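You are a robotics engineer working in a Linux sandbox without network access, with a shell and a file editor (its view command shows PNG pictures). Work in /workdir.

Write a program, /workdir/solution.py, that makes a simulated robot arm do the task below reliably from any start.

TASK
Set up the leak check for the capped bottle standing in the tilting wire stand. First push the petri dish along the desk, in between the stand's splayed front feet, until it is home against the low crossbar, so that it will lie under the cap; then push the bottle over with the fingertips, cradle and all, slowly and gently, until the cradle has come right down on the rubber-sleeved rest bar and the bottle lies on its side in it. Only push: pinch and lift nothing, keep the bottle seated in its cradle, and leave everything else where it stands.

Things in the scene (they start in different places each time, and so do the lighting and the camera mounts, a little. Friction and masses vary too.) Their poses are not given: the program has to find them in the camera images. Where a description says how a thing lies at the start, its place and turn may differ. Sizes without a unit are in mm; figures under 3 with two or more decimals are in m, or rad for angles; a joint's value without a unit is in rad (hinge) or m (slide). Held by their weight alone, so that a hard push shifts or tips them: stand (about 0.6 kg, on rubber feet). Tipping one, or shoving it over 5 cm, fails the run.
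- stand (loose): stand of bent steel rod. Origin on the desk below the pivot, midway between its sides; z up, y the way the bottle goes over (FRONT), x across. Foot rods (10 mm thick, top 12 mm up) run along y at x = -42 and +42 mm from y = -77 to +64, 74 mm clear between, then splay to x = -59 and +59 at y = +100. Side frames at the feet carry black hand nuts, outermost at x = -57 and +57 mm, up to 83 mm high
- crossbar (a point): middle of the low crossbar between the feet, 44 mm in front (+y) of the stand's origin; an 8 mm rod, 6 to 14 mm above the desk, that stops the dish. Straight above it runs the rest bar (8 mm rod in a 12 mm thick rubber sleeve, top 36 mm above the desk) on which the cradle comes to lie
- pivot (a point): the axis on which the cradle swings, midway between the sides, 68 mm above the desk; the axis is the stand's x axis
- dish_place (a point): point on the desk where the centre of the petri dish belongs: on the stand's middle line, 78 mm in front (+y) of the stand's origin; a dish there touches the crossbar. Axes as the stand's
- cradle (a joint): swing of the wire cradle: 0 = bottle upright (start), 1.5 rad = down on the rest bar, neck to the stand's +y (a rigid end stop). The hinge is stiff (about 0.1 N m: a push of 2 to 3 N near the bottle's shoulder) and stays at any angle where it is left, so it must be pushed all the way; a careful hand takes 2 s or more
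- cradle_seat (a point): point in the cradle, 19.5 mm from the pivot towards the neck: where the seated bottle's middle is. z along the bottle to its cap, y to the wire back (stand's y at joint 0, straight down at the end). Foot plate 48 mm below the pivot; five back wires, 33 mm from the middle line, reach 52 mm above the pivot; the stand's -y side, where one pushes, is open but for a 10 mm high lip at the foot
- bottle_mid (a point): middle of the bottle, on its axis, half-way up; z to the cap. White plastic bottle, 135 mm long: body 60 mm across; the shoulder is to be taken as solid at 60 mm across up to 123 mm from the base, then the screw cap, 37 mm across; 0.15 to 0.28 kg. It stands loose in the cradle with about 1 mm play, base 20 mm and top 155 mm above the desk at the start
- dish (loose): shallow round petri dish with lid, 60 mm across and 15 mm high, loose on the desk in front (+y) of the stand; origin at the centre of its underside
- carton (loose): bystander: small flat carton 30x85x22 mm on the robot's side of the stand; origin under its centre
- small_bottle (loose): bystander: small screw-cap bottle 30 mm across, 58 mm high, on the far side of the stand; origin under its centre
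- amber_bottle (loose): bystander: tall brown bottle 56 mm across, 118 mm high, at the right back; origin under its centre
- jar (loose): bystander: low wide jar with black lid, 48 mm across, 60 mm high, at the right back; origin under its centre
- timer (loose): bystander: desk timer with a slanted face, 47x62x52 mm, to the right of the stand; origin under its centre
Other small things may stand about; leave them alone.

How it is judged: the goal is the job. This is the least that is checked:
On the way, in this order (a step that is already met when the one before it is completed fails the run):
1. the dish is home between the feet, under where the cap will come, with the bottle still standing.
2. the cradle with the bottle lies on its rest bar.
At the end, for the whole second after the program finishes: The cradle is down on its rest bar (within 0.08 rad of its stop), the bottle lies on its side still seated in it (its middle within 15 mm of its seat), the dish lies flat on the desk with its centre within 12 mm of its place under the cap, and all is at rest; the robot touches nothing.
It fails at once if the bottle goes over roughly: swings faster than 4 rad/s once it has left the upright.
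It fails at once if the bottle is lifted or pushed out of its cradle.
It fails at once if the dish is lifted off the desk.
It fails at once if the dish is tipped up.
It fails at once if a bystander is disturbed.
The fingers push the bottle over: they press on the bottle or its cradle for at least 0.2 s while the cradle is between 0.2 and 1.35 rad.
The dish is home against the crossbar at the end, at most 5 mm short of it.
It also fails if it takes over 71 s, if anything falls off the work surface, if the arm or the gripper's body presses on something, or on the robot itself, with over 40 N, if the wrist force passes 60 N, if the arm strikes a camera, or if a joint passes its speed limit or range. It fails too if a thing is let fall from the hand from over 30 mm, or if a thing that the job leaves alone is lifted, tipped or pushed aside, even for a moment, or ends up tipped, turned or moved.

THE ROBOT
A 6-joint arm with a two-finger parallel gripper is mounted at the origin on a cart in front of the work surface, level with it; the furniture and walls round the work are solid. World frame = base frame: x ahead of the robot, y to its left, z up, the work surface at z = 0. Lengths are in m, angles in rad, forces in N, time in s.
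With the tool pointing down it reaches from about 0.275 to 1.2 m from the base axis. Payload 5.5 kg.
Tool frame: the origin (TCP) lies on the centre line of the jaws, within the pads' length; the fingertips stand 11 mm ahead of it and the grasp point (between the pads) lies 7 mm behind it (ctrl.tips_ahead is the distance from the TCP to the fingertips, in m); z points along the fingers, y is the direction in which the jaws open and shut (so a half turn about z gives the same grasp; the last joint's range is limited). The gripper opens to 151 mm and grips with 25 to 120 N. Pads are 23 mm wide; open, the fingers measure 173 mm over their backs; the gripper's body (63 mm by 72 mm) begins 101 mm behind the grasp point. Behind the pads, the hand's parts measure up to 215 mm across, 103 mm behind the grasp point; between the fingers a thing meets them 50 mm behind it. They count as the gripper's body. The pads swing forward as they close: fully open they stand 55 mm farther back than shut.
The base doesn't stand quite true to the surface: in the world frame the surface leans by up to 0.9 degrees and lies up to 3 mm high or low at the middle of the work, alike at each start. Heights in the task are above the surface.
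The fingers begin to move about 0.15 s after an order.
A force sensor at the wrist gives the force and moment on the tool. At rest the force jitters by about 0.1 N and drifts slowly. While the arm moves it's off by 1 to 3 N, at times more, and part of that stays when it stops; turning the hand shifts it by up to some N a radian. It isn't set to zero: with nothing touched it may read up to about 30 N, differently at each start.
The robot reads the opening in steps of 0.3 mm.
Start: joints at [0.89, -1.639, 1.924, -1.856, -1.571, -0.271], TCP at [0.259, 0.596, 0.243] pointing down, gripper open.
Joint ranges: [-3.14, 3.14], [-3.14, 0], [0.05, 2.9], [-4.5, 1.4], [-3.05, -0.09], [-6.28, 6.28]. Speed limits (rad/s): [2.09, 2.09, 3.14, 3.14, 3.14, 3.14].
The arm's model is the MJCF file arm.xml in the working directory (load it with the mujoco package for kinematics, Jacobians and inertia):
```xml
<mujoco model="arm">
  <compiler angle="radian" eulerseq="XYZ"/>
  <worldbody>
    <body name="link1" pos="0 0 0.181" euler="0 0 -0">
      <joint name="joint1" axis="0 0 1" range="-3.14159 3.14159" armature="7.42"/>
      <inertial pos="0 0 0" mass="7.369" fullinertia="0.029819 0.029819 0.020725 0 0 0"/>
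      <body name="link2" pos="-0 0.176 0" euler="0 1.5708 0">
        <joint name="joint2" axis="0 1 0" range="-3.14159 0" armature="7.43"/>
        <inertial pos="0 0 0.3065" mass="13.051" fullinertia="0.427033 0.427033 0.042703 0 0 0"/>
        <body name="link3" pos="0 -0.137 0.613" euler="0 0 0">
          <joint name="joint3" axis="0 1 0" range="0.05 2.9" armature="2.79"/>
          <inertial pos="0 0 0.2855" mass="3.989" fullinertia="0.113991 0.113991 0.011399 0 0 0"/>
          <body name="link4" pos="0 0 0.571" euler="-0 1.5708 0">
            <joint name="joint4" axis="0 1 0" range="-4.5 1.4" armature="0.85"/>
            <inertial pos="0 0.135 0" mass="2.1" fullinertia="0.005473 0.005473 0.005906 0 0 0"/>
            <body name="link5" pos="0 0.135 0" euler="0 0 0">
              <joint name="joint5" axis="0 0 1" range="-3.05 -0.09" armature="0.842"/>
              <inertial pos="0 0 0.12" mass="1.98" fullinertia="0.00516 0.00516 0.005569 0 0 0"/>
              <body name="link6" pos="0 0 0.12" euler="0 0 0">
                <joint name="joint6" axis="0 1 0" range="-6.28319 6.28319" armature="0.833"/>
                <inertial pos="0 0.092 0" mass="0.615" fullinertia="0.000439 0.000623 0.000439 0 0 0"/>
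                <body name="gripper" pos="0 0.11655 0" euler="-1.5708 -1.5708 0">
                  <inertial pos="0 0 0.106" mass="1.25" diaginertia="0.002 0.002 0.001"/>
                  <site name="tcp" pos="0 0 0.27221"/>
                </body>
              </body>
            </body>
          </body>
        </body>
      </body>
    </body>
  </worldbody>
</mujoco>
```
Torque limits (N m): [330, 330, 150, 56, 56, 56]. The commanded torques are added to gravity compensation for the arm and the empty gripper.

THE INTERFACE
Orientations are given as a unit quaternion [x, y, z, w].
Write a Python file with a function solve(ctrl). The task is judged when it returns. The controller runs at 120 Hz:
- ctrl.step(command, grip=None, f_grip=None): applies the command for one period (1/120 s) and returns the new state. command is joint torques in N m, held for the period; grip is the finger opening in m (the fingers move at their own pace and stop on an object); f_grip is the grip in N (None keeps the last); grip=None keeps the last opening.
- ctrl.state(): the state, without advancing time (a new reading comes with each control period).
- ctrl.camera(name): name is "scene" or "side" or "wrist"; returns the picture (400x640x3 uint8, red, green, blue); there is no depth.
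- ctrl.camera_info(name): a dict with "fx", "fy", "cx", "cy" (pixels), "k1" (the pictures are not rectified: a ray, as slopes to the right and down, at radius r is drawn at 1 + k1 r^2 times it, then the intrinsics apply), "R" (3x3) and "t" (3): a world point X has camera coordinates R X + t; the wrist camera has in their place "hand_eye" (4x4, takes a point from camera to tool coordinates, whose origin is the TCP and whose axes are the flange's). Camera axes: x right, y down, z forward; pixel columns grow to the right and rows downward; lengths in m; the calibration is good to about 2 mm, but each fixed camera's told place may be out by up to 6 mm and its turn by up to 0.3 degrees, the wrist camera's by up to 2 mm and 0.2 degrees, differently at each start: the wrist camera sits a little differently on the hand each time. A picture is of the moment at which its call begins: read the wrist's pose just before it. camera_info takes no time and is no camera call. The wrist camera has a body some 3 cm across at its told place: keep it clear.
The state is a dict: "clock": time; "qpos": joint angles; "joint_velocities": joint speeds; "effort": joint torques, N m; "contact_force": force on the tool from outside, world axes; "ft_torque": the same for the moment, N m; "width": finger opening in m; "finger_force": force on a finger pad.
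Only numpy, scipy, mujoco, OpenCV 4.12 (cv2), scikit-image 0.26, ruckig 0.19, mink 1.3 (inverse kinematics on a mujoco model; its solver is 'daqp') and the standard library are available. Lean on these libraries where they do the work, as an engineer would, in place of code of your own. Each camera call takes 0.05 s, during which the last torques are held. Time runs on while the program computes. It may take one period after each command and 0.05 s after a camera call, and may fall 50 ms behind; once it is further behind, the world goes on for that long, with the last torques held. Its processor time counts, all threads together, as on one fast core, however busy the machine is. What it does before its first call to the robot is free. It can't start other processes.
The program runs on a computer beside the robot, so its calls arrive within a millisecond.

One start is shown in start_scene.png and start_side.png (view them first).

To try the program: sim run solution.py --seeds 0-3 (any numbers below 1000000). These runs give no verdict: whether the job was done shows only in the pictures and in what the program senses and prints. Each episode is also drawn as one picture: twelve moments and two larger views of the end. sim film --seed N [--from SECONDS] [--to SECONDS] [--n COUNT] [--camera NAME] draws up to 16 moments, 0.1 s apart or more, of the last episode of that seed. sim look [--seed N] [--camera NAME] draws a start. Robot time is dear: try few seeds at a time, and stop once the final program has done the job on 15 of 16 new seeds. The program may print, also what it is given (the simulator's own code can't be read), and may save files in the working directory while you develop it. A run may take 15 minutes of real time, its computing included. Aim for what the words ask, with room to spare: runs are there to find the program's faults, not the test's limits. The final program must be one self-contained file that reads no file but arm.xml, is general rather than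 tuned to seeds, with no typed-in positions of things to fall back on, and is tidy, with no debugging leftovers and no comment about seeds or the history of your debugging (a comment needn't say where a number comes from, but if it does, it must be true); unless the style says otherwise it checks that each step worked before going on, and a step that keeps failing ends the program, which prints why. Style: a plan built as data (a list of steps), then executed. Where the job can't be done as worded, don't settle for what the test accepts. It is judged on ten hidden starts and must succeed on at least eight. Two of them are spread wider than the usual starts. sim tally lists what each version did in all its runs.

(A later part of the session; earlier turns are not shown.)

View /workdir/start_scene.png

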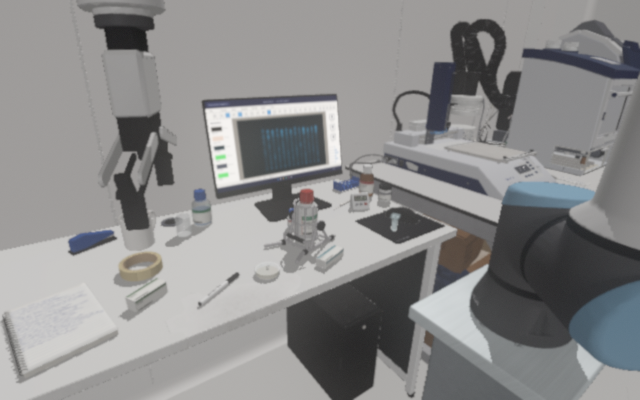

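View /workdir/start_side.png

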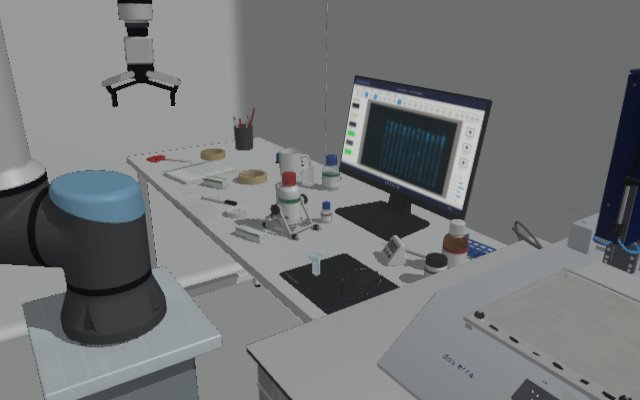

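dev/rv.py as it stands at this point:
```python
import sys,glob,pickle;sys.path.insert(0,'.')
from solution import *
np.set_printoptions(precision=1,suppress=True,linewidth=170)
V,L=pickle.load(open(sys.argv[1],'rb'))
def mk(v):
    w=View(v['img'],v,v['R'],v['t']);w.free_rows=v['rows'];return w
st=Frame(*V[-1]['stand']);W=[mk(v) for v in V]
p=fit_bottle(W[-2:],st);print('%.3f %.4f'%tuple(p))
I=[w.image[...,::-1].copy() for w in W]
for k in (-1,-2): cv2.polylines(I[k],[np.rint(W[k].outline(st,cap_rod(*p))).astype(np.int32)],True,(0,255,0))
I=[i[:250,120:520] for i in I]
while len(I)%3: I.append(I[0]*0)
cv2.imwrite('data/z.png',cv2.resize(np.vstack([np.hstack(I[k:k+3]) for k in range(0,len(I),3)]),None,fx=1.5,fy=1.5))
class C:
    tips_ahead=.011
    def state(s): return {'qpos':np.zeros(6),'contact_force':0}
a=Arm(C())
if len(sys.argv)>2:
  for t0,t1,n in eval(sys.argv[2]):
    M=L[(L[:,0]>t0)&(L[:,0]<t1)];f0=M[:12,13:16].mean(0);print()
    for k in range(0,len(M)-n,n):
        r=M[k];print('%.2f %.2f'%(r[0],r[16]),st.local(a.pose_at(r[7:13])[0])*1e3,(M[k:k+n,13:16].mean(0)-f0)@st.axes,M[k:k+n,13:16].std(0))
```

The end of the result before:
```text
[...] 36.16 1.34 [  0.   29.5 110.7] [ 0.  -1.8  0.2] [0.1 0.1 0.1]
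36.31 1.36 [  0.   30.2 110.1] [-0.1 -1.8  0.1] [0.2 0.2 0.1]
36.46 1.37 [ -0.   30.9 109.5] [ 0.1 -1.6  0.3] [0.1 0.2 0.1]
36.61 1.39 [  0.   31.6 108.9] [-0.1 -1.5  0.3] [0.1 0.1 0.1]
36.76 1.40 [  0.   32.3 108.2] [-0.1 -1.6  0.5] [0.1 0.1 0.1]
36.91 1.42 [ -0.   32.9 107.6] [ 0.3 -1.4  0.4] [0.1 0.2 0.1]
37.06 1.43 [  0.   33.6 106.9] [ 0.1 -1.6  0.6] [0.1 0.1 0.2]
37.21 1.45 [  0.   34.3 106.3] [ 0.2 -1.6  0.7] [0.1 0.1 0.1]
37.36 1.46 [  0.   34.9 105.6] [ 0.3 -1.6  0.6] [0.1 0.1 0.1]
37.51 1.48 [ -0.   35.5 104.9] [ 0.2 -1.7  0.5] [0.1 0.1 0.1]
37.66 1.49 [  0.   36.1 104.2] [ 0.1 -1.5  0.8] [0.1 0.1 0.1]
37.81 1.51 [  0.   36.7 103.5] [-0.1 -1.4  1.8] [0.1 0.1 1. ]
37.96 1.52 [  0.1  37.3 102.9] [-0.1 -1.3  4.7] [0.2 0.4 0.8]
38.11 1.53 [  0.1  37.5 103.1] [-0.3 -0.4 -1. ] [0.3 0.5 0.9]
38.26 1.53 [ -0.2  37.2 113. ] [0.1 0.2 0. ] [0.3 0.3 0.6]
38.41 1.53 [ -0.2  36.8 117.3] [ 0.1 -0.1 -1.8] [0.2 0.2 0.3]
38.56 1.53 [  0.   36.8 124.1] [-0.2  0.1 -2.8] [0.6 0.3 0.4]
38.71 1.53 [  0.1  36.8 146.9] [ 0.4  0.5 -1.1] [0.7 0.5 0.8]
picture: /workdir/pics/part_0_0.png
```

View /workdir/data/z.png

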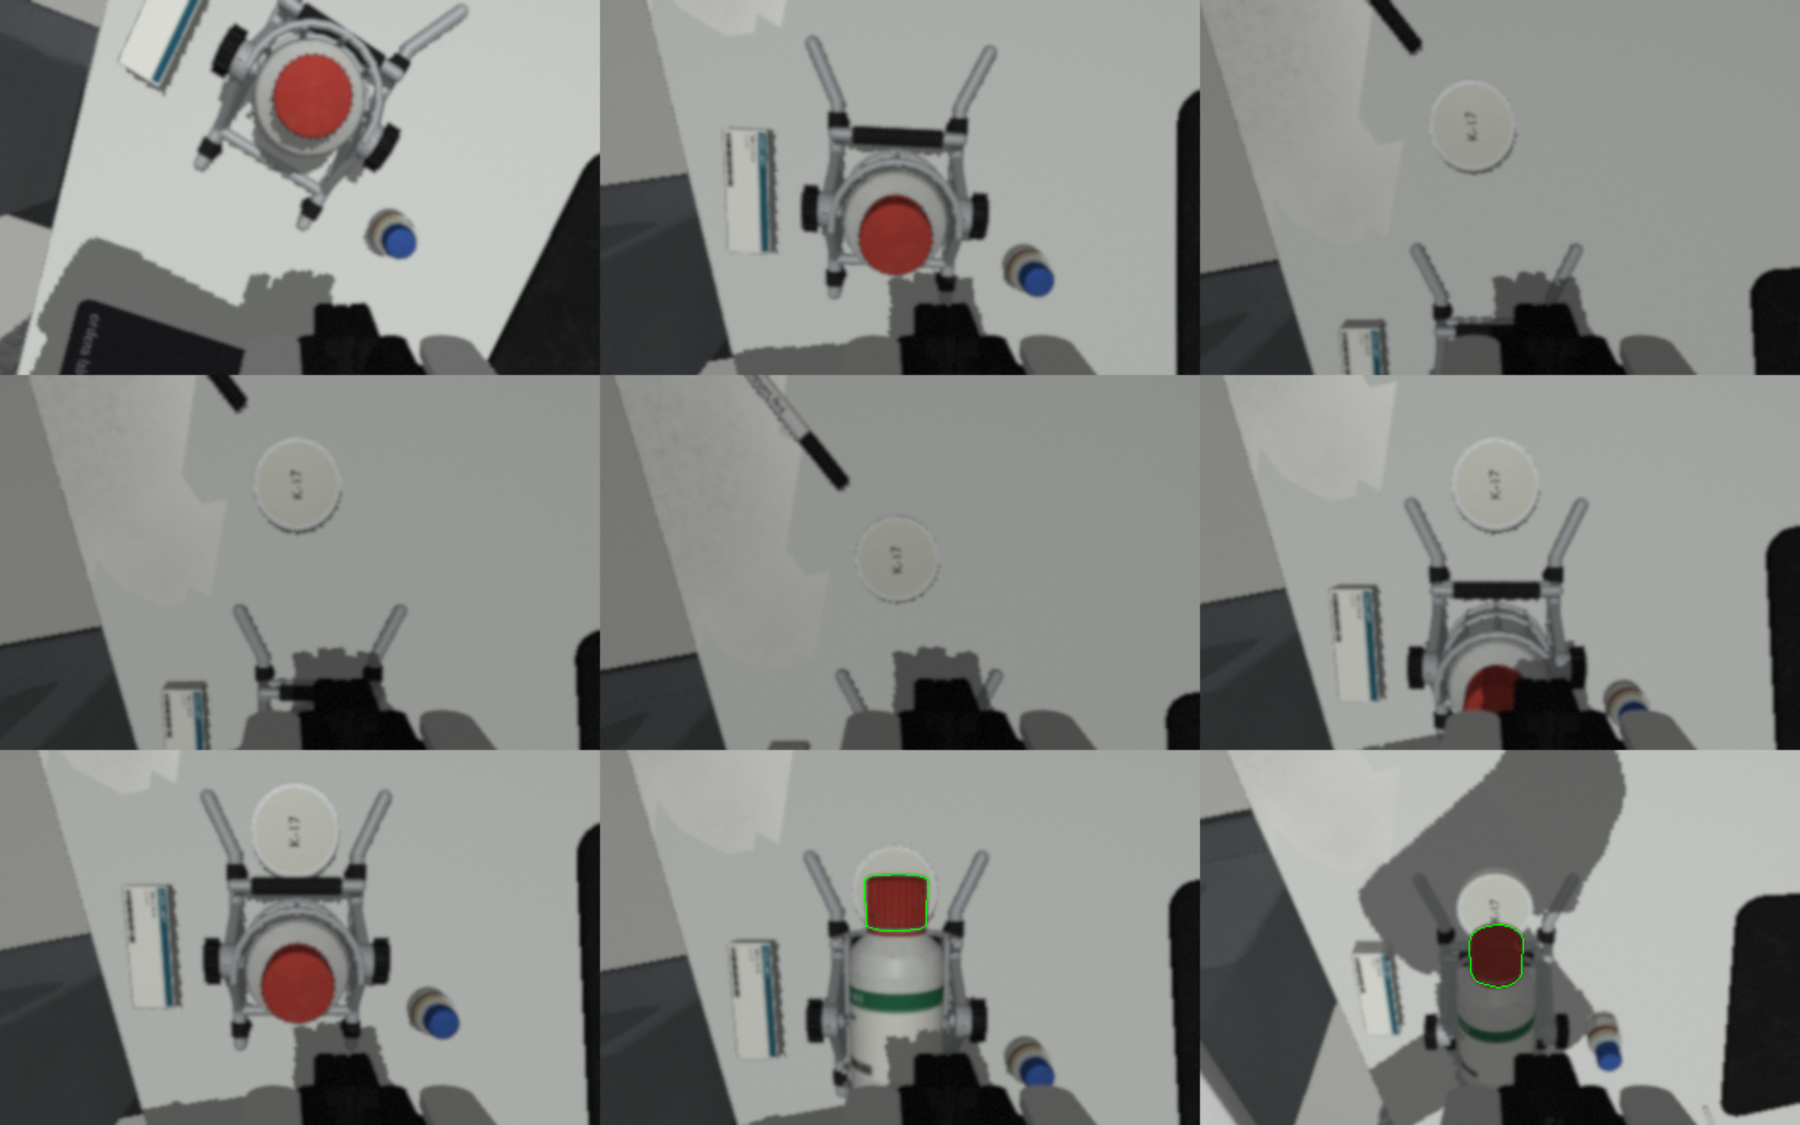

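```bash
cd /workdir; python dev/rv.py data/r_453_165.pkl "[(21.2,21.5,1),(24.75,25.05,1),(30.6,30.95,1),(37.85,38.15,1)]" | sed 's/\[0. 0. 0.\]$//'
```

View /workdir/pics/part_0_0.png

```text
1.446 0.0022

21.21 0.00 [ -1.9 163.1   1.4] [-0.1 -0.2  0.2] 
21.22 0.00 [ -1.9 163.1   1.3] [ 0.2 -0.2  0.1] 
21.23 0.00 [ -1.9 163.    1.2] [ 0.2 -0.3 -0.1] 
21.23 0.00 [ -1.9 163.    1.1] [ 0.2 -0.2 -0. ] 
21.24 0.00 [ -1.9 163.1   1. ] [ 0.2 -0.1  0. ] 
21.25 0.00 [ -1.9 163.1   0.9] [ 0.2 -0.1  0.1] 
21.26 0.00 [ -1.9 163.    0.8] [ 0.3 -0.1  0.2] 
21.27 0.00 [ -1.9 163.    0.7] [0.1 0.1 0.1] 
21.27 0.00 [ -1.9 163.    0.6] [-0.2  0.2  0. ] 
21.28 0.00 [ -1.9 163.    0.5] [-0.4  0.3 -0.1] 
21.29 0.00 [ -1.9 163.    0.4] [-0.3  0.3 -0.3] 
21.30 0.00 [ -1.9 163.    0.3] [-0.4  0.3 -0.3] 
21.31 0.00 [ -1.9 163.    0.2] [-0.6 -0.  -0.3] 
21.32 0.00 [ -1.9 163.    0.1] [-0.5  0.3 -0.2] 
21.32 0.00 [ -1.9 163.    0. ] [-0.1 -0.  -0.1] 
21.33 0.00 [ -1.9 163.   -0.1] [-0.3 -0.1  1.3] 
21.34 0.00 [ -1.8 163.1  -0.2] [-2.4 -1.5 11.7] 
21.35 0.00 [ -1.8 163.1  -0.1] [-3.2 -2.7 13. ] 
21.36 0.00 [ -1.7 163.1  -0. ] [-3.  -1.8  3. ] 
21.37 0.00 [ -1.7 163.1   0. ] [0.8 0.3 2.2] 
21.38 0.00 [ -1.7 163.1   0. ] [-0.2  0.6  1.5] 
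21.38 0.00 [ -1.7 163.1   0. ] [-0.2  0.1  0. ] 
21.39 0.00 [ -1.7 163.1   0. ] [-0.1 -0.1 -0. ] 
21.40 0.00 [ -1.7 163.1  -0. ] [-0.4  0.2 -0. ] 
21.41 0.00 [ -1.8 163.1  -0.1] [-0.1  0.6 -0.1] 
21.42 0.00 [ -1.8 163.1  -0. ] [ 0.2  0.5 -0.9] 
21.43 0.00 [ -1.8 163.    0. ] [-0.2  0.2 -1.9] 
21.43 0.00 [ -1.9 163.    0.2] [-0.3  0.  -1.8] 
21.44 0.00 [ -1.9 163.    0.4] [-0.6 -0.  -1.7] 
21.45 0.00 [ -1.9 163.    0.6] [-0.5 -0.2 -1.9] 
21.46 0.00 [ -1.9 163.    1. ] [-0.7 -0.1 -1.7] 
21.47 0.00 [ -1.9 163.    1.3] [-0.3 -0.6 -1.2] 
21.48 0.00 [ -1.9 163.    1.7] [-0.3 -0.3 -0.5] 
21.48 0.00 [ -1.9 163.1   2.2] [-0.5 -0.3 -0.4] 

24.76 0.00 [ -1.  121.4   4.5] [-0.2 -0.3 -0.1] 
24.77 0.00 [ -1.  121.3   4.5] [-0.1 -0.3 -0. ] 
24.77 0.00 [ -1.  121.3   4.5] [-0.  -0.3  0.1] 
24.78 0.00 [ -1.  121.2   4.5] [-0.2 -0.3  0.1] 
24.79 0.00 [ -1.  121.2   4.5] [-0.1 -0.4  0.1] 
24.80 0.00 [ -1.  121.1   4.5] [-0.1 -0.1  0.1] 
24.81 0.00 [ -1.  121.1   4.5] [-0.2 -0.2  0.1] 
24.82 0.00 [ -1.  121.    4.5] [ 0. -0. -0.] 
24.82 0.00 [ -1.  121.    4.5] [ 0.1  0.2 -0.2] 
24.83 0.00 [ -1.  121.    4.5] [ 0.1  0.4 -0.1] 
24.84 0.00 [ -1.  120.9   4.5] [ 0.4  0.6 -0. ] 
24.85 0.00 [ -1.  120.9   4.5] [0.2 0.6 0. ] 
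24.86 0.00 [ -1.  120.9   4.5] [0.3 0.9 0. ] 
24.87 0.00 [ -1.  120.8   4.5] [ 0.   1.1 -0.1] 
24.88 0.00 [ -1.  120.8   4.5] [-0.1  1.3  0. ] 
24.88 0.00 [ -1.  120.8   4.5] [0.1 1.4 0.1] 
24.89 0.00 [ -1.  120.8   4.5] [ 0.1  1.6 -0.1] 
24.90 0.00 [ -1.1 120.7   4.5] [-0.1  1.8 -0.2] 
24.91 0.00 [ -1.  120.7   4.5] [-0.2  2.  -0.2] 
24.92 0.00 [ -1.1 120.7   4.5] [0.  0.6 0. ] 
24.93 0.00 [ -1.1 120.8   4.6] [-0.2  1.  -0.2] 
24.93 0.00 [ -1.  120.8   4.6] [-0.1  2.6 -0.1] 
24.94 0.00 [ -1.1 120.8   4.6] [ 0.2  1.3 -0.2] 
24.95 0.00 [ -1.1 120.8   4.5] [ 0.1  1.3 -0.1] 
24.96 0.00 [ -1.1 120.8   4.5] [-0.1  1.7 -0.2] 
24.97 0.00 [ -1.1 120.8   4.5] [-0.   1.5  0. ] 
24.98 0.00 [ -1.1 120.8   4.5] [ 0.1  0.7 -0.2] 
24.98 0.00 [ -1.1 120.8   4.5] [ 0.  -0.1 -0. ] 
24.99 0.00 [ -1.1 120.9   4.5] [-0. -1.  0.] 
25.00 0.00 [ -1.1 121.    4.5] [-0.  -1.6 -0.1] 
25.01 0.00 [ -1.1 121.2   4.5] [ 0.2 -2.4 -0.1] 
25.02 0.00 [ -1.1 121.4   4.5] [ 0.2 -2.3 -0.2] 
25.02 0.00 [ -1.1 121.7   4.5] [ 0.5 -1.8 -0.6] 
25.03 0.00 [ -1.1 122.    4.5] [ 0.6 -1.4 -0.9] 

30.61 -0.04 [ -0.  -40.9 100.2] [ 0.2  0.1 -0.1] 
30.62 -0.03 [ -0.  -40.8 100.2] [ 0.  -0.1 -0.2] 
30.62 -0.03 [ -0.  -40.7 100.3] [-0.  -0.4 -0.3] 
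30.63 -0.03 [  0.  -40.6 100.4] [-0.1 -0.2 -0.3] 
30.64 -0.03 [  0.  -40.5 100.5] [-0.1  0.  -0.1] 
30.65 -0.02 [  0.  -40.4 100.6] [ 0.1  0.  -0.2] 
30.66 -0.02 [  0.  -40.3 100.7] [ 0.1 -0.   0.1] 
30.67 -0.02 [  0.  -40.2 100.8] [0.  0.  0.2] 
30.68 -0.02 [  0.  -40.1 100.9] [ 0.  -0.   0.2] 
30.68 -0.01 [  0. -40. 101.] [-0.1  0.   0.3] 
30.69 -0.01 [ -0.  -39.9 101.1] [-0.1  0.3  0.2] 
30.70 -0.01 [ -0.  -39.8 101.2] [-0.1  0.3  0.1] 
30.71 -0.01 [ -0.  -39.7 101.3] [-0.2  0.2  0.1] 
30.72 -0.00 [ -0.  -39.6 101.4] [-0.4  0.4 -0.1] 
30.73 -0.00 [ -0.  -39.5 101.5] [-0.3  0.4 -0. ] 
30.73 0.00 [ -0.  -39.5 101.5] [-0.3 -2.4 -1.1] 
30.74 0.00 [ -0.  -39.4 101.6] [ 0.2 -7.6 -6.4] 
30.75 0.01 [ -0.  -39.2 101.7] [-1.  -0.8 -2.6] 
30.76 0.01 [ -0.  -39.1 101.9] [-1.8  6.1  4.5] 
30.77 0.01 [  0.  -39.1 102. ] [0.  0.9 1.2] 
30.77 0.01 [  0.  -39.  102.1] [ 1.  -1.3 -1. ] 
30.78 0.02 [  0.  -38.9 102.2] [-0.8  0.9 -0.1] 
30.79 0.02 [  0.  -38.8 102.3] [-0.7  1.9  1.2] 
30.80 0.02 [  0.  -38.7 102.4] [0.4 0.2 0.1] 
30.81 0.02 [  0.  -38.6 102.5] [ 0.2 -0.4 -0.2] 
30.82 0.03 [  0.  -38.5 102.6] [0.  0.2 0.2] 
30.82 0.03 [  0.  -38.4 102.7] [0.1 0.5 0.3] 
30.83 0.03 [  0.  -38.3 102.8] [0.8 0.3 0.1] 
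30.84 0.03 [  0.  -38.3 102.9] [ 0.4  0.2 -0. ] 
30.85 0.04 [  0.  -38.2 103. ] [0.2 0.7 0.1] 
30.86 0.04 [  0.  -38.1 103.1] [-0.3  0.3  0.2] 
30.87 0.04 [  0.  -38.  103.2] [-0.2  0.2  0.1] 
30.88 0.04 [  0.  -37.9 103.3] [-0.2  0.1  0.1] 
30.88 0.05 [  0.  -37.8 103.4] [ 0.1 -0.2 -0.1] 
30.89 0.05 [  0.  -37.7 103.5] [-0.1 -0.5 -0.4] 
30.90 0.05 [  0.  -37.6 103.6] [ 0.2 -0.8 -0.3] 
30.91 0.05 [  0.  -37.5 103.7] [ 0.2 -0.7 -0.1] 
30.92 0.06 [ -0.  -37.4 103.8] [ 0.3 -0.5 -0.4] 
30.93 0.06 [ -0.  -37.3 103.9] [ 0.2 -0.6 -0.3] 
30.93 0.06 [ -0.  -37.3 104. ] [-0.  -0.6 -0.1] 

37.86 1.51 [  0.   36.9 103.3] [-0.1  0.1 -1.3] 
37.87 1.51 [  0.   36.9 103.2] [-0.1  0.1 -1.3] 
37.88 1.51 [  0.   37.  103.2] [ 0.1  0.1 -1.1] 
37.88 1.51 [  0.   37.  103.1] [-0.2 -0.1 -0.7] 
37.89 1.51 [  0.   37.  103.1] [ 0.   0.  -0.3] 
37.90 1.51 [  0.   37.1 103.1] [-0.1 -0.   0.1] 
37.91 1.52 [  0.   37.1 103.1] [ 0.  -0.1  0.2] 
37.92 1.52 [  0.1  37.1 103. ] [-0.  -0.1  0.4] 
37.92 1.52 [  0.1  37.2 103. ] [ 0.2 -0.1  0.5] 
37.93 1.52 [  0.1  37.2 103. ] [-0.1  0.   0.9] 
37.94 1.52 [  0.1  37.2 103. ] [-0.   0.1  1.2] 
37.95 1.52 [  0.1  37.3 102.9] [0.3 0.  1.5] 
37.96 1.52 [  0.1  37.3 102.9] [0.3 0.  1.7] 
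37.97 1.52 [  0.2  37.3 102.9] [-0.1  0.2  1.7] 
37.98 1.52 [  0.2  37.4 102.9] [0.1 0.1 2.1] 
37.98 1.52 [  0.2  37.4 102.8] [ 0.1 -0.   2.4] 
37.99 1.52 [  0.2  37.4 102.8] [0.1 0.1 2.6] 
38.00 1.52 [  0.2  37.5 102.8] [-0.   0.2  3. ] 
38.01 1.53 [  0.3  37.5 102.8] [-0.3  0.2  3.5] 
38.02 1.53 [  0.3  37.5 102.7] [0.1 1.3 2.9] 
38.02 1.53 [  0.3  37.5 102.8] [-0.8  0.5  2.4] 
38.03 1.53 [  0.3  37.5 102.8] [-0.2 -0.8  3.2] 
38.04 1.53 [  0.3  37.5 102.8] [-0.3  0.4  3.3] 
38.05 1.53 [  0.3  37.5 102.8] [-0.1  0.3  2.9] 
38.06 1.53 [  0.3  37.5 102.8] [-0.2 -0.   2.7] 
38.07 1.53 [  0.3  37.5 102.8] [-0.3  0.   2.8] 
38.08 1.53 [  0.3  37.5 102.8] [-0.2  0.4  2.8] 
38.08 1.53 [  0.2  37.5 102.8] [-0.1  0.2  2.1] 
38.09 1.53 [  0.2  37.5 102.8] [0.1 0.1 1.1] 
38.10 1.53 [  0.2  37.5 102.9] [ 0.3  0.  -0. ] 
38.11 1.53 [  0.1  37.5 103.1] [ 0.2  0.2 -1.6] 
38.12 1.53 [  0.1  37.4 103.2] [ 0.1  0.1 -3. ] 
38.12 1.53 [  0.   37.4 103.4] [ 0.   0.6 -3.8] 
38.13 1.53 [ -0.1  37.4 103.7] [-0.5  1.2 -4.7]
```

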